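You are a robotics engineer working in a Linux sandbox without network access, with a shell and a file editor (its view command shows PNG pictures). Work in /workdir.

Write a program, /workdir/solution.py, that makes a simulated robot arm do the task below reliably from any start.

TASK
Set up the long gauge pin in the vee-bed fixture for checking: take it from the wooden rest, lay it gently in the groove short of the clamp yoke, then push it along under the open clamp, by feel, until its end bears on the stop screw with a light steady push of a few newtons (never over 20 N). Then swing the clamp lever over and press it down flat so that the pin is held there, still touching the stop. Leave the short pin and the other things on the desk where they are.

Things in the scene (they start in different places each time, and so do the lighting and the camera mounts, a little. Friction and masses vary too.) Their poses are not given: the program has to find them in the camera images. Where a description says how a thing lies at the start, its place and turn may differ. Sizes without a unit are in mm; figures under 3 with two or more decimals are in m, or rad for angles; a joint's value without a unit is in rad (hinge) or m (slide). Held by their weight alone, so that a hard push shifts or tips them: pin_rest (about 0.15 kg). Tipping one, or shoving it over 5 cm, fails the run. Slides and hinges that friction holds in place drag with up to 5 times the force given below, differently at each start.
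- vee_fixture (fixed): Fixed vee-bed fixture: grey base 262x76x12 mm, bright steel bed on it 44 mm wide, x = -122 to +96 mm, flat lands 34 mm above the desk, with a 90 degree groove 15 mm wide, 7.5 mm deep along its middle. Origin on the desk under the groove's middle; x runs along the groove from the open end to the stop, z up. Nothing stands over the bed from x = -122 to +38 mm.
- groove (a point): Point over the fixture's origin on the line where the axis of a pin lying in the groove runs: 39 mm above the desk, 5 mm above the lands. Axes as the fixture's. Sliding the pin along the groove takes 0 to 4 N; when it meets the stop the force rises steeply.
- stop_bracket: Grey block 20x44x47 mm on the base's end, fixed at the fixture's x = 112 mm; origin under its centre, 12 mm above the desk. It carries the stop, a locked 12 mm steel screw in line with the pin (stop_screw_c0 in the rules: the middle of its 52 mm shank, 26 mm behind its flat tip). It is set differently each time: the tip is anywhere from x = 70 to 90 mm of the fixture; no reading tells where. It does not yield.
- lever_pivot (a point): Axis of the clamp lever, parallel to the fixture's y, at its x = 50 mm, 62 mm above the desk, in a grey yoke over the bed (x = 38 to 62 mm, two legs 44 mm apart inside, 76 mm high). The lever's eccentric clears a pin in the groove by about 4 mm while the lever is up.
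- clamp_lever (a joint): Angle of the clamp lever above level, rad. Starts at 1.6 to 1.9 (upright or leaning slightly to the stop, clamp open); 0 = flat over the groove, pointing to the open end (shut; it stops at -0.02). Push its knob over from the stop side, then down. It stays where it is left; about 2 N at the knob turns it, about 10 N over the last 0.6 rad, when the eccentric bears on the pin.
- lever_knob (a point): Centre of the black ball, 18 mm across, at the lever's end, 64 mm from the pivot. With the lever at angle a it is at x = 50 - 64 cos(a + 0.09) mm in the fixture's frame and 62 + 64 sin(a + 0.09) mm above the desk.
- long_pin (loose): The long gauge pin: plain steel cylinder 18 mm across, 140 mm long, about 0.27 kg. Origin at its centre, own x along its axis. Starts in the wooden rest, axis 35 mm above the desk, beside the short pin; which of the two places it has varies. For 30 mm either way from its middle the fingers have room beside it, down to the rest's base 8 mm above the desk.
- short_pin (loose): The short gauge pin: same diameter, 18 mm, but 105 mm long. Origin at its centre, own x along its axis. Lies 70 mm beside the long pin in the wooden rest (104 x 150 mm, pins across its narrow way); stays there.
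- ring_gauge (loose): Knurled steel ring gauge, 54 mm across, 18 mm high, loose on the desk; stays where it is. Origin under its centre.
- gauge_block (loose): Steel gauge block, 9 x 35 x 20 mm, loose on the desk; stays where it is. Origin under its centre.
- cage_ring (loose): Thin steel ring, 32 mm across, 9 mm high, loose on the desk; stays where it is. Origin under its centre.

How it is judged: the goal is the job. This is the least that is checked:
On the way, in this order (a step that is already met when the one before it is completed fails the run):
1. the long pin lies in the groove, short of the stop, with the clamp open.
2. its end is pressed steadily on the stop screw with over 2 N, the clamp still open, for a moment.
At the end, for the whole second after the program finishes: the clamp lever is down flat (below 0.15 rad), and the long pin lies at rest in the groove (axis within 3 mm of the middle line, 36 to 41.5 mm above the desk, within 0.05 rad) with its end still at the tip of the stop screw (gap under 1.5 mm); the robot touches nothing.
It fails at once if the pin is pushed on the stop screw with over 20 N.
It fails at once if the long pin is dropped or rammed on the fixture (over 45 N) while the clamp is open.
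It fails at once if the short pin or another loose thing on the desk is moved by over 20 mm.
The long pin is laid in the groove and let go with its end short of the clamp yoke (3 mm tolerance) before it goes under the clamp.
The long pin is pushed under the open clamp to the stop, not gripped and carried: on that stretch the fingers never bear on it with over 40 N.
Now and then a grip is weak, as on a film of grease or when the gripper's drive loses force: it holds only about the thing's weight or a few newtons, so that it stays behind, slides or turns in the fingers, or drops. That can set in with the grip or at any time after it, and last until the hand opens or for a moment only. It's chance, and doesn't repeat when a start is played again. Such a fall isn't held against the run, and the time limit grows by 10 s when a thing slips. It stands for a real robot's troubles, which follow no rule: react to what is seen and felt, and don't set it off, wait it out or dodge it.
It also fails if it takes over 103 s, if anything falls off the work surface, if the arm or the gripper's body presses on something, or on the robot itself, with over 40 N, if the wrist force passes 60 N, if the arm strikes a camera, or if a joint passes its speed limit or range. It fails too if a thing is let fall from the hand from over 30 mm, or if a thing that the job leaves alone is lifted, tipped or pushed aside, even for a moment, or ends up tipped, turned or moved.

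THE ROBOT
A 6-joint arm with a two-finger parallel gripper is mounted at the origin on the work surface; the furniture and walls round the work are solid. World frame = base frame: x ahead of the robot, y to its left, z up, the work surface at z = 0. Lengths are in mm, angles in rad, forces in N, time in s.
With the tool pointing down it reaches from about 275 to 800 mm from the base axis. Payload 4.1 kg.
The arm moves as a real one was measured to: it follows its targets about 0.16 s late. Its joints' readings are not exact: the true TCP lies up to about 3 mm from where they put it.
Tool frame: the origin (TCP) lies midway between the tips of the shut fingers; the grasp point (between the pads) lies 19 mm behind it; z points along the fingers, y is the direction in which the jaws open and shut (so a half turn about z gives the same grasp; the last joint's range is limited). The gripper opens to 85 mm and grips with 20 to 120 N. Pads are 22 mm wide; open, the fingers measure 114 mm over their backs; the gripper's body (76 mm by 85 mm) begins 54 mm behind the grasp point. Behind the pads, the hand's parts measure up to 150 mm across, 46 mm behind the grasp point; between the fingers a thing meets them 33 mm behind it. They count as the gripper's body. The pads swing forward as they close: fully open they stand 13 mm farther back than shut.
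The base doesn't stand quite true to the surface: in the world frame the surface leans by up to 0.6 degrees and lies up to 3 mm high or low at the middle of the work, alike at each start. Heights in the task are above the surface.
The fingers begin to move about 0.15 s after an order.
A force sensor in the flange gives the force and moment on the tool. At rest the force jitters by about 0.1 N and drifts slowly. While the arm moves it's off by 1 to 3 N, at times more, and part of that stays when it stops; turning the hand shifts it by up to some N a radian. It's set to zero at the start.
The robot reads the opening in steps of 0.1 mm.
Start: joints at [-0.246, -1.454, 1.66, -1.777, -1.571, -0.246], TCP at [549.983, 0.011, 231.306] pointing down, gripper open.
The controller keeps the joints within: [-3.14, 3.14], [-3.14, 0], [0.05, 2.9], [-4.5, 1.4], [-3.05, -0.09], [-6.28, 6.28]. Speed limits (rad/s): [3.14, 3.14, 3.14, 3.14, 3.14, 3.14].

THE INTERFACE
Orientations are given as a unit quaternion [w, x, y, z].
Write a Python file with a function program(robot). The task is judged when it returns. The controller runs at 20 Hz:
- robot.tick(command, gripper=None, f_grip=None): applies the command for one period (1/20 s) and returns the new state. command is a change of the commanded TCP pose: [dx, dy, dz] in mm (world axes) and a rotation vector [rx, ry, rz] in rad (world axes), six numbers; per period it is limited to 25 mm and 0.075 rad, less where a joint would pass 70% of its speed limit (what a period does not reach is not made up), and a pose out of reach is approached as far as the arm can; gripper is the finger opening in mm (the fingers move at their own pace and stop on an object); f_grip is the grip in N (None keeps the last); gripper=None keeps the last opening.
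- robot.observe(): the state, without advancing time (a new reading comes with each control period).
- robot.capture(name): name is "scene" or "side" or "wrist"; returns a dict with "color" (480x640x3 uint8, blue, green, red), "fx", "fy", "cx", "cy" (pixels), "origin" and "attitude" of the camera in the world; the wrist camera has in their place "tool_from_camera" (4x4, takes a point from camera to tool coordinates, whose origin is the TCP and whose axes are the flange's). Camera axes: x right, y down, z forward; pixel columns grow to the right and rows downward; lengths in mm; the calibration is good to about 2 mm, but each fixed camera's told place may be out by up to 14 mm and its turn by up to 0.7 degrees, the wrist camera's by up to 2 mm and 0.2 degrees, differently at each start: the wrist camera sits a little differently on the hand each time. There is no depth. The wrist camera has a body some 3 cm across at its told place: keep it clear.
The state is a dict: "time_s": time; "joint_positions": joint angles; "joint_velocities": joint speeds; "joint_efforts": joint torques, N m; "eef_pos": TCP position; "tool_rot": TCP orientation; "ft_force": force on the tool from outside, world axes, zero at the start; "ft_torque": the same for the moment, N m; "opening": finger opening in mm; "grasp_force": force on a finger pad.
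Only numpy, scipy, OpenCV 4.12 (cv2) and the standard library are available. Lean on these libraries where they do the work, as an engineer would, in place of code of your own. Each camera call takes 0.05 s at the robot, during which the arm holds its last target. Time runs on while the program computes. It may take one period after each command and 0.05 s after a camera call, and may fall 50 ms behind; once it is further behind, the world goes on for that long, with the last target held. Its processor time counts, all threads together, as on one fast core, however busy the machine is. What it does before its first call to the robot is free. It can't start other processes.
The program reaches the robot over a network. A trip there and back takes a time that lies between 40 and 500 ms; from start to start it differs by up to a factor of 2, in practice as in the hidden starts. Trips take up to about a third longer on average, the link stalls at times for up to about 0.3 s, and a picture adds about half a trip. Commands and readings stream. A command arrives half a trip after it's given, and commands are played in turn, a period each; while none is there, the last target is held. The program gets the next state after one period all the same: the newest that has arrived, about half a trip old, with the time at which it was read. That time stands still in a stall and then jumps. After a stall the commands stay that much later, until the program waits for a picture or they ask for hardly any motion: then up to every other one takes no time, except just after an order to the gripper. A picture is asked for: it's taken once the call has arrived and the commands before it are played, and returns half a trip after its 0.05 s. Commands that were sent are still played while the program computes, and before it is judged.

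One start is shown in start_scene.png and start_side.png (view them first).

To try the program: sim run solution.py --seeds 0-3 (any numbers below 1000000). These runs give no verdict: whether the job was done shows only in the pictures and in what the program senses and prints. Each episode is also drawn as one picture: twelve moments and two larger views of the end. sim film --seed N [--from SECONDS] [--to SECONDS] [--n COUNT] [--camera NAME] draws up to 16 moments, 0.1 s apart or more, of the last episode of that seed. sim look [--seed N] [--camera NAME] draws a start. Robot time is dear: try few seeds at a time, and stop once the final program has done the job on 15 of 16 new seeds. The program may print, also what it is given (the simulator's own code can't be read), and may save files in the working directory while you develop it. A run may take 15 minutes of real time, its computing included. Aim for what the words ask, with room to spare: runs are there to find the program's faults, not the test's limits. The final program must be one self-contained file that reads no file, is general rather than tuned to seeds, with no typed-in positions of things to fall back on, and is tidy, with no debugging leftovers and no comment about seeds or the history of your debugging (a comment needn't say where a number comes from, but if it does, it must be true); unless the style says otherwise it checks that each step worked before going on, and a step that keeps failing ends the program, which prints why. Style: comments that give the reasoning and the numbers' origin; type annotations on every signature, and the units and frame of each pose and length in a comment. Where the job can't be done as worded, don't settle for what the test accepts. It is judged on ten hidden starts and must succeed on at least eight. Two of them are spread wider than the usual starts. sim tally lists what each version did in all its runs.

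View /workdir/start_scene.png

View /workdir/start_side.png

```bash
cd /workdir; ls -la; sim --help; sim run --help; sim look --help; sim film --help; nproc; python3 -V
```

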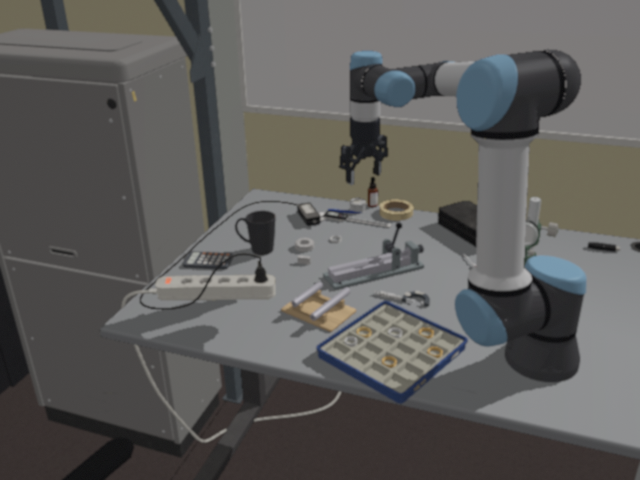

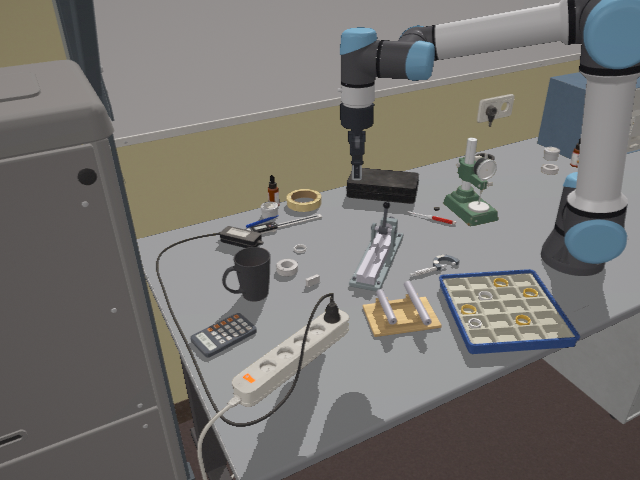

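```text
total 656
drwxr-xr-x  3 agent agent   4096 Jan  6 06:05 .
drwxr-xr-x 23 root  root    4096 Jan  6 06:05 ..
drwxr-xr-x  2 agent agent   4096 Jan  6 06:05 pics
-rw-r--r--  1 agent agent 299963 Jan  1  1970 start_scene.png
-rw-r--r--  1 agent agent 353377 Jan  1  1970 start_side.png
usage: sim [-h] {run,look,film,tally} ...

positional arguments:
  {run,look,film,tally}

options:
  -h, --help            show this help message and exit
usage: sim run [-h] [--seeds SEEDS] [--film] program

positional arguments:
  program

options:
  -h, --help     show this help message and exit
  --seeds SEEDS
  --film
usage: sim look [-h] [--seed SEED] [--camera CAMERA]

options:
  -h, --help       show this help message and exit
  --seed SEED
  --camera CAMERA
usage: sim film [-h] [--seed SEED] [--from START] [--to STOP] [--n N]
                [--camera CAMERA]

options:
  -h, --help       show this help message and exit
  --seed SEED
  --from START
  --to STOP
  --n N
  --camera CAMERA
4
Python 3.13.15
```

```bash
cd /workdir; for s in 0 1 2 3; do sim look --seed $s --camera wrist; sim look --seed $s --camera side; done; ls pics; sim tally; python3 -c "import cv2,scipy,numpy;print(cv2.__version__,scipy.__version__,numpy.__version__)"; pip list 2>/dev/null
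```

```text
picture: /workdir/pics/look_1.png
picture: /workdir/pics/look_2.png
picture: /workdir/pics/look_3.png
picture: /workdir/pics/look_4.png
picture: /workdir/pics/look_5.png
picture: /workdir/pics/look_6.png
picture: /workdir/pics/look_7.png
picture: /workdir/pics/look_8.png
look_1.png
look_2.png
look_3.png
look_4.png
look_5.png
look_6.png
look_7.png
look_8.png
no runs yet
4.12.0 1.16.1 2.3.5
```

```bash
cd /workdir; python3 -c "
import cv2,numpy as np
im=[cv2.imread(f'pics/look_{i}.png') for i in range(1,9)]
print([i.shape for i in im])
cv2.imwrite('m.png',np.vstack([np.hstack(im[0:4:1][0:2]),np.hstack(im[2:4])]))
cv2.imwrite('m2.png',np.vstack([np.hstack(im[4:6]),np.hstack(im[6:8])]))"
```

View /workdir/m.png

View /workdir/m2.png

```text
[(480, 640, 3), (480, 640, 3), (480, 640, 3), (480, 640, 3), (480, 640, 3), (480, 640, 3), (480, 640, 3), (480, 640, 3)]
```

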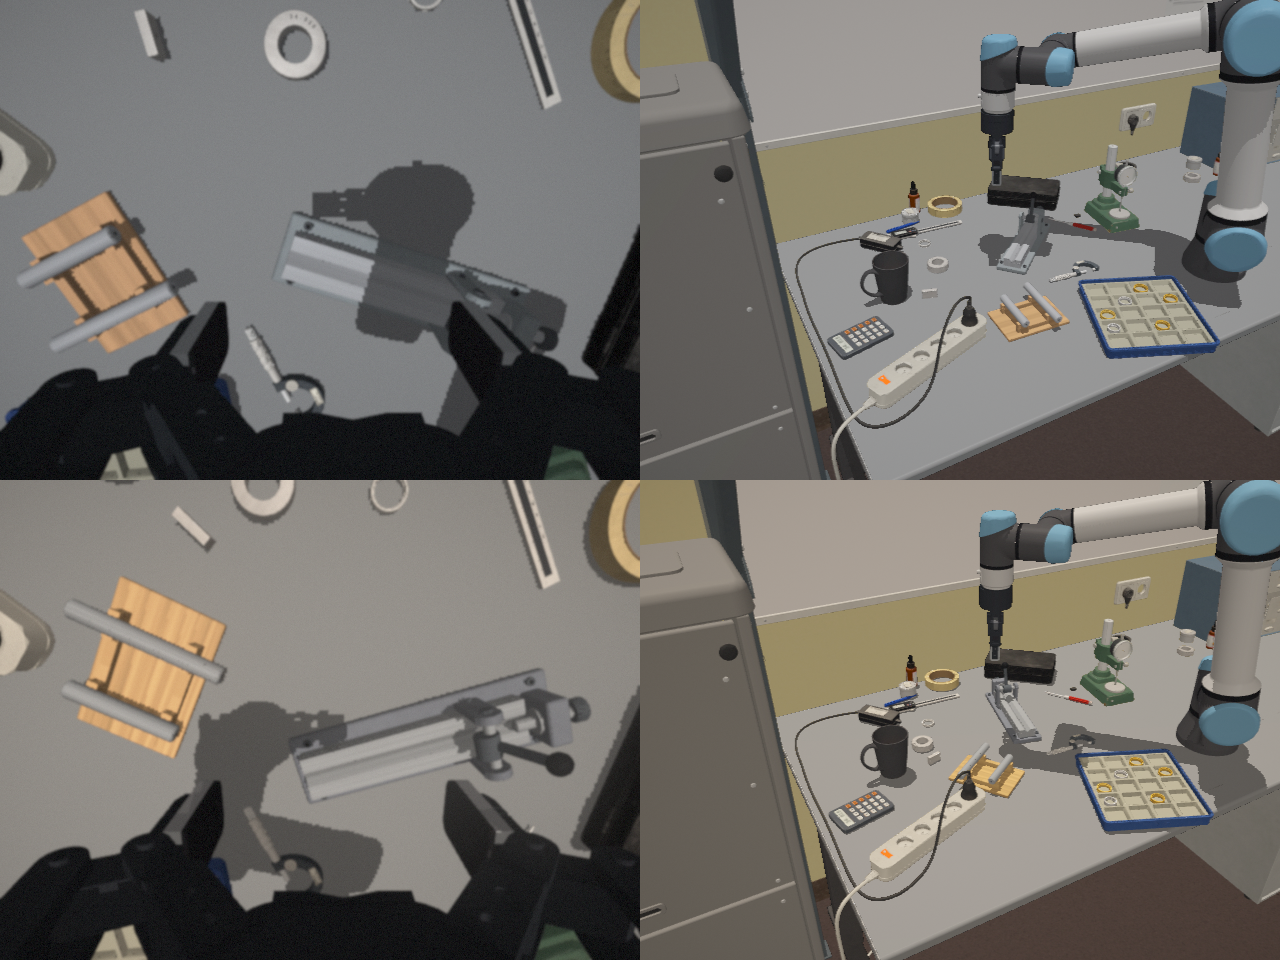

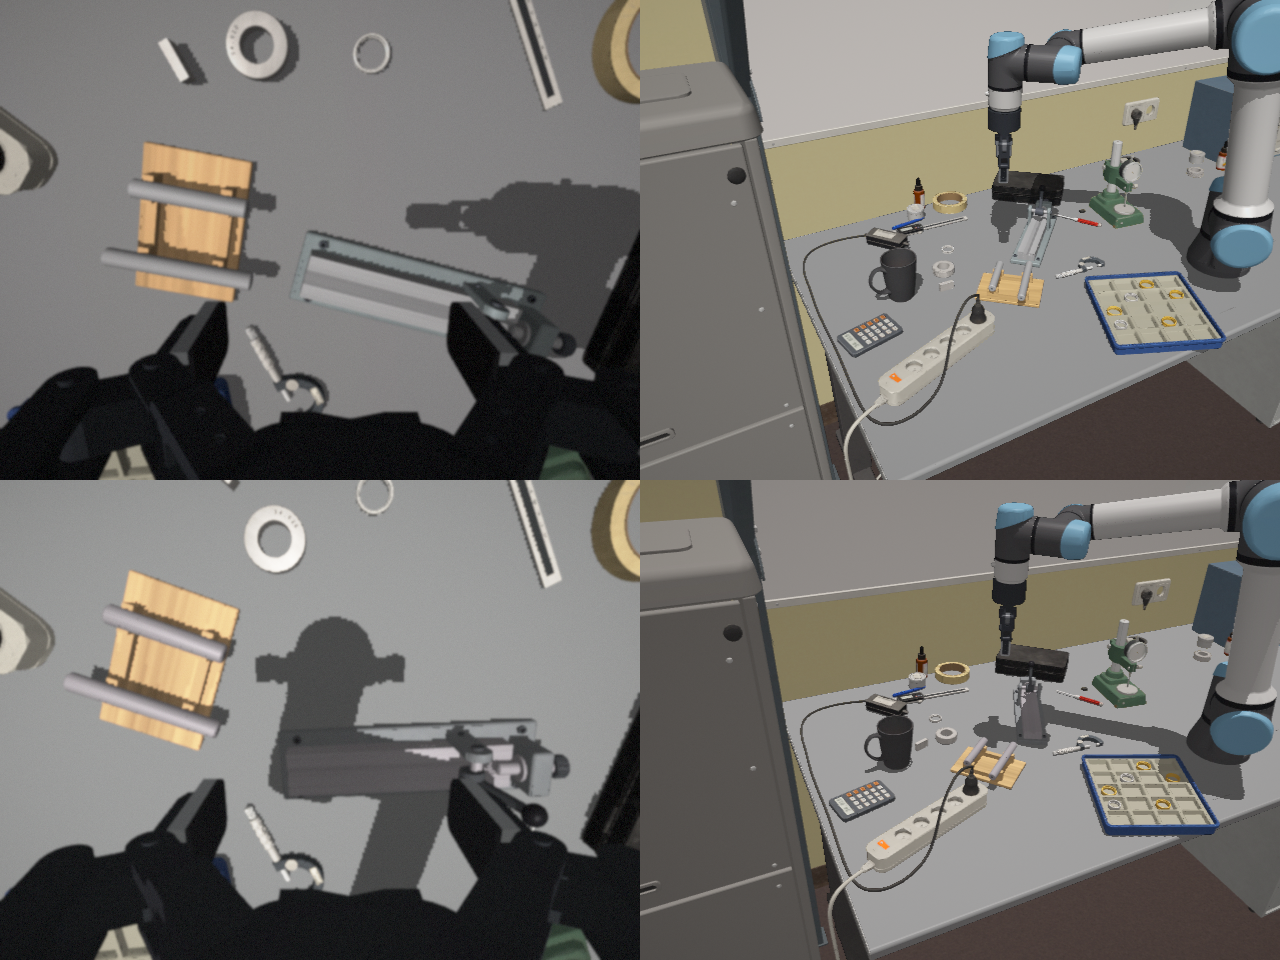

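```bash
cd /workdir; mkdir -p data; cat > probe.py <<'E'
import numpy as np, pickle, time, cv2, os
from scipy.spatial.transform import Rotation as Rot
def R(s): q=s['tool_rot']; return Rot.from_quat([q[1],q[2],q[3],q[0]])
def program(robot):
    s=robot.observe(); print(s)
    p=np.array(s['eef_pos'],float); r=R(s); r0=r
    print(r.as_matrix())
    out=[]
    def cap():
        c=robot.capture('wrist'); s=robot.observe(); out.append((c,s)); return c
    c=cap(); print({k:v for k,v in c.items() if k!='color'})
    fixed={n:robot.capture(n) for n in('scene','side')}
    for n in fixed: print(n,{k:v for k,v in fixed[n].items() if k!='color'})
    log=[]
    def go(pt,yaw,T=1.5):
        nonlocal p,r
        rt=Rot.from_rotvec([0,0,yaw])*r0
        d=np.r_[np.array(pt)-p,(rt*r.inv()).as_rotvec()]
        n=int(T*20); u=np.linspace(0,1,n+1); u=u**3*(10-15*u+6*u*u)
        for k in np.diff(u):
            s=robot.tick(list(d*k)); p=p+d[:3]*k; log.append((p.copy(),s))
        p=np.array(pt,float); r=rt
        for i in range(16): s=robot.tick([0]*6); log.append((p.copy(),s))
        print(s['time_s'],np.round(s['eef_pos']-p,2),np.round(s['ft_force'],2))
        cap()
    go([490,0,280],0)
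    go([460,-70,170],0)
    go([500,150,150],0)
    go([500,60,150],-1.57,2)
    go([520,-10,130],-1.57)
    go([520,-60,150],1.57,3)
    pickle.dump((out,fixed,log),open(f'data/p{int(time.time()*1000)%10**8}_{len(os.listdir("data"))}.pkl','wb'))
E
time sim run probe.py --seeds 0-1; ls data pics
```

```text
seed 0: ran (18.92 s)
  peaks (forces smoothed over 0.04 s; joint_speed as a share of its limit): {'wrist_N': 0.69, 'joint_speed': 0.49}
  printed:
    {'time_s': 0.0, 'joint_positions': array([-0.24612 , -1.453512,  1.660032, -1.777296, -1.5708  , -0.246144]), 'joint_velocities': array([ 0.00038682, -0.00021343, -0.00085263, -0.00012556, -0.00106382,
           -0.00040266]), 'joint_efforts': array([-7.05137511e-02, -2.78441316e+01, -2.26753788e+01, -2.54933911e+00,
           -8.06469809e-03,  1.24767161e-02]), 'eef_pos': array([5.49970266e+02, 2.82603355e-03, 2.31296651e+02]), 'tool_rot': array([-6.95104885e-07,  1.00000000e+00,  1.20000187e-05, -1.03045905e-05]), 'ft_force': array([0., 0., 0.]), 'ft_torque': array([-3.62965444e-05, -5.10703976e-04,  3.08930146e-04]), 'grasp_force': 0.0, 'opening': 85.426}
    [[ 9.99999999e-01  2.40000230e-05 -2.06091977e-05]
     [ 2.40000517e-05 -1.00000000e+00  1.38996246e-06]
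     [-2.06091644e-05 -1.39045708e-06 -1.00000000e+00]]
    {'fx': 370.69614837649874, 'fy': 370.69614837649874, 'cx': 320.76910826281903, 'cy': 238.84382103682458, 'tool_from_camera': array([[ 4.95134574e-04, -9.62698995e-01, -2.70574204e-01,
             6.93049852e+01],
           [ 9.99999663e-01,  2.99332202e-04,  7.64919917e-04,
            -6.31795253e+00],
           [-6.55396063e-04, -2.70574491e-01,  9.62698819e-01,
            -1.42800576e+02],
           [ 0.00000000e+00,  0.00000000e+00,  0.00000000e+00,
             1.00000000e+00]])}
    scene {'fx': 654.9200912263161, 'fy': 654.9200912263161, 'cx': 313.9761379226598, 'cy': 229.0659468465184, 'origin': array([-532.04266713, 1056.87755339,  886.03099136]), 'attitude': array([ 0.22087629, -0.34362351,  0.78444912, -0.46666489])}
    side {'fx': 561.5071645247567, 'fy': 561.5071645247567, 'cx': 321.2928863399184, 'cy': 240.48103272481592, 'origin': array([ 565.04256678, 1213.5826349 ,  782.2727333 ]), 'attitude': array([ 0.01435593, -0.02210412,  0.87072407, -0.49106508])}
    2.8583 [ 0.01  0.01 -0.01] [-0.06  0.44 -0.61]
    5.3667 [ 0.01 -0.    0.01] [0.18 0.34 0.24]
    7.8667 [ 0.    0.02 -0.  ] [ 0.09 -0.4  -0.3 ]
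    10.8833 [ 0.02 -0.    0.01] [  8.09 -11.33   0.23]
    13.375 [ 0. -0.  0.] [ 8.400e+00 -1.128e+01  1.000e-02]
    17.3583 [0.01 0.02 0.01] [-11.02  -4.62  -0.37]
seed 1: ran (19.52 s)
  peaks (forces smoothed over 0.04 s; joint_speed as a share of its limit): {'wrist_N': 0.69, 'joint_speed': 0.49}
  printed:
    {'time_s': 0.0, 'joint_positions': array([-0.246096, -1.453488,  1.660008, -1.77732 , -1.570788, -0.246084]), 'joint_velocities': array([-0.00021158,  0.00020841, -0.000725  ,  0.00019857,  0.00060135,
            0.00035239]), 'joint_efforts': array([-6.37374950e-02, -2.78851076e+01, -2.26599130e+01, -2.54469853e+00,
            2.64655946e-02,  2.90766902e-02]), 'eef_pos': array([5.49987253e+02, 1.51408904e-02, 2.31297857e+02]), 'tool_rot': array([-3.59054270e-06,  1.00000000e+00, -5.99999235e-06,  2.79553042e-06]), 'ft_force': array([0., 0., 0.]), 'ft_torque': array([0.00591935, 0.00394601, 0.00223048]), 'grasp_force': 0.0, 'opening': 85.426}
    [[ 1.00000000e+00 -1.19999646e-05  5.59110393e-06]
     [-1.20000048e-05 -1.00000000e+00  7.18105186e-06]
     [ 5.59101776e-06 -7.18111895e-06 -1.00000000e+00]]
    {'fx': 370.69614837649874, 'fy': 370.69614837649874, 'cx': 320.76910826281903, 'cy': 238.84382103682458, 'tool_from_camera': array([[ 4.95134574e-04, -9.62698995e-01, -2.70574204e-01,
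             6.93049558e+01],
           [ 9.99999663e-01,  2.99332202e-04,  7.64919917e-04,
            -6.31752590e+00],
           [-6.55396063e-04, -2.70574491e-01,  9.62698819e-01,
            -1.42801139e+02],
           [ 0.00000000e+00,  0.00000000e+00,  0.00000000e+00,
             1.00000000e+00]])}
    scene {'fx': 654.9200912263161, 'fy': 654.9200912263161, 'cx': 313.9761379226598, 'cy': 229.0659468465184, 'origin': array([-512.4255735 , 1077.61054406,  881.0269962 ]), 'attitude': array([ 0.22321052, -0.36078138,  0.77513503, -0.46816615])}
    side {'fx': 561.5071645247567, 'fy': 561.5071645247567, 'cx': 321.2928863399184, 'cy': 240.48103272481592, 'origin': array([ 582.92017381, 1217.68769321,  806.39280861]), 'attitude': array([ 0.00861671, -0.01436833,  0.87388152, -0.48585017])}
    2.9917 [-0.   -0.04  0.  ] [ 0.24  0.43 -0.47]
    5.5667 [-0.   -0.02  0.03] [0.27 0.61 0.9 ]
    8.15 [ 0.01 -0.01  0.01] [ 0.21 -0.19  0.35]
    11.225 [-0.01 -0.01  0.01] [-9.21  1.77 -0.1 ]
    13.7833 [-0.02 -0.   -0.01] [-9.6   2.02  0.35]
    17.8833 [-0.01 -0.01 -0.01] [2.62 8.2  0.06]
seed 0 drawn, picture: /workdir/pics/film_2_0.png
seed 1 drawn, picture: /workdir/pics/film_2_1.png
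2 run
data:
p15650211_0.pkl
p15651150_1.pkl

pics:
film_2_0.png
film_2_1.png
look_1.png
look_2.png
look_3.png
look_4.png
look_5.png
look_6.png
look_7.png
look_8.png

real	0m57.577s
user	0m0.093s
sys	0m0.017s
```

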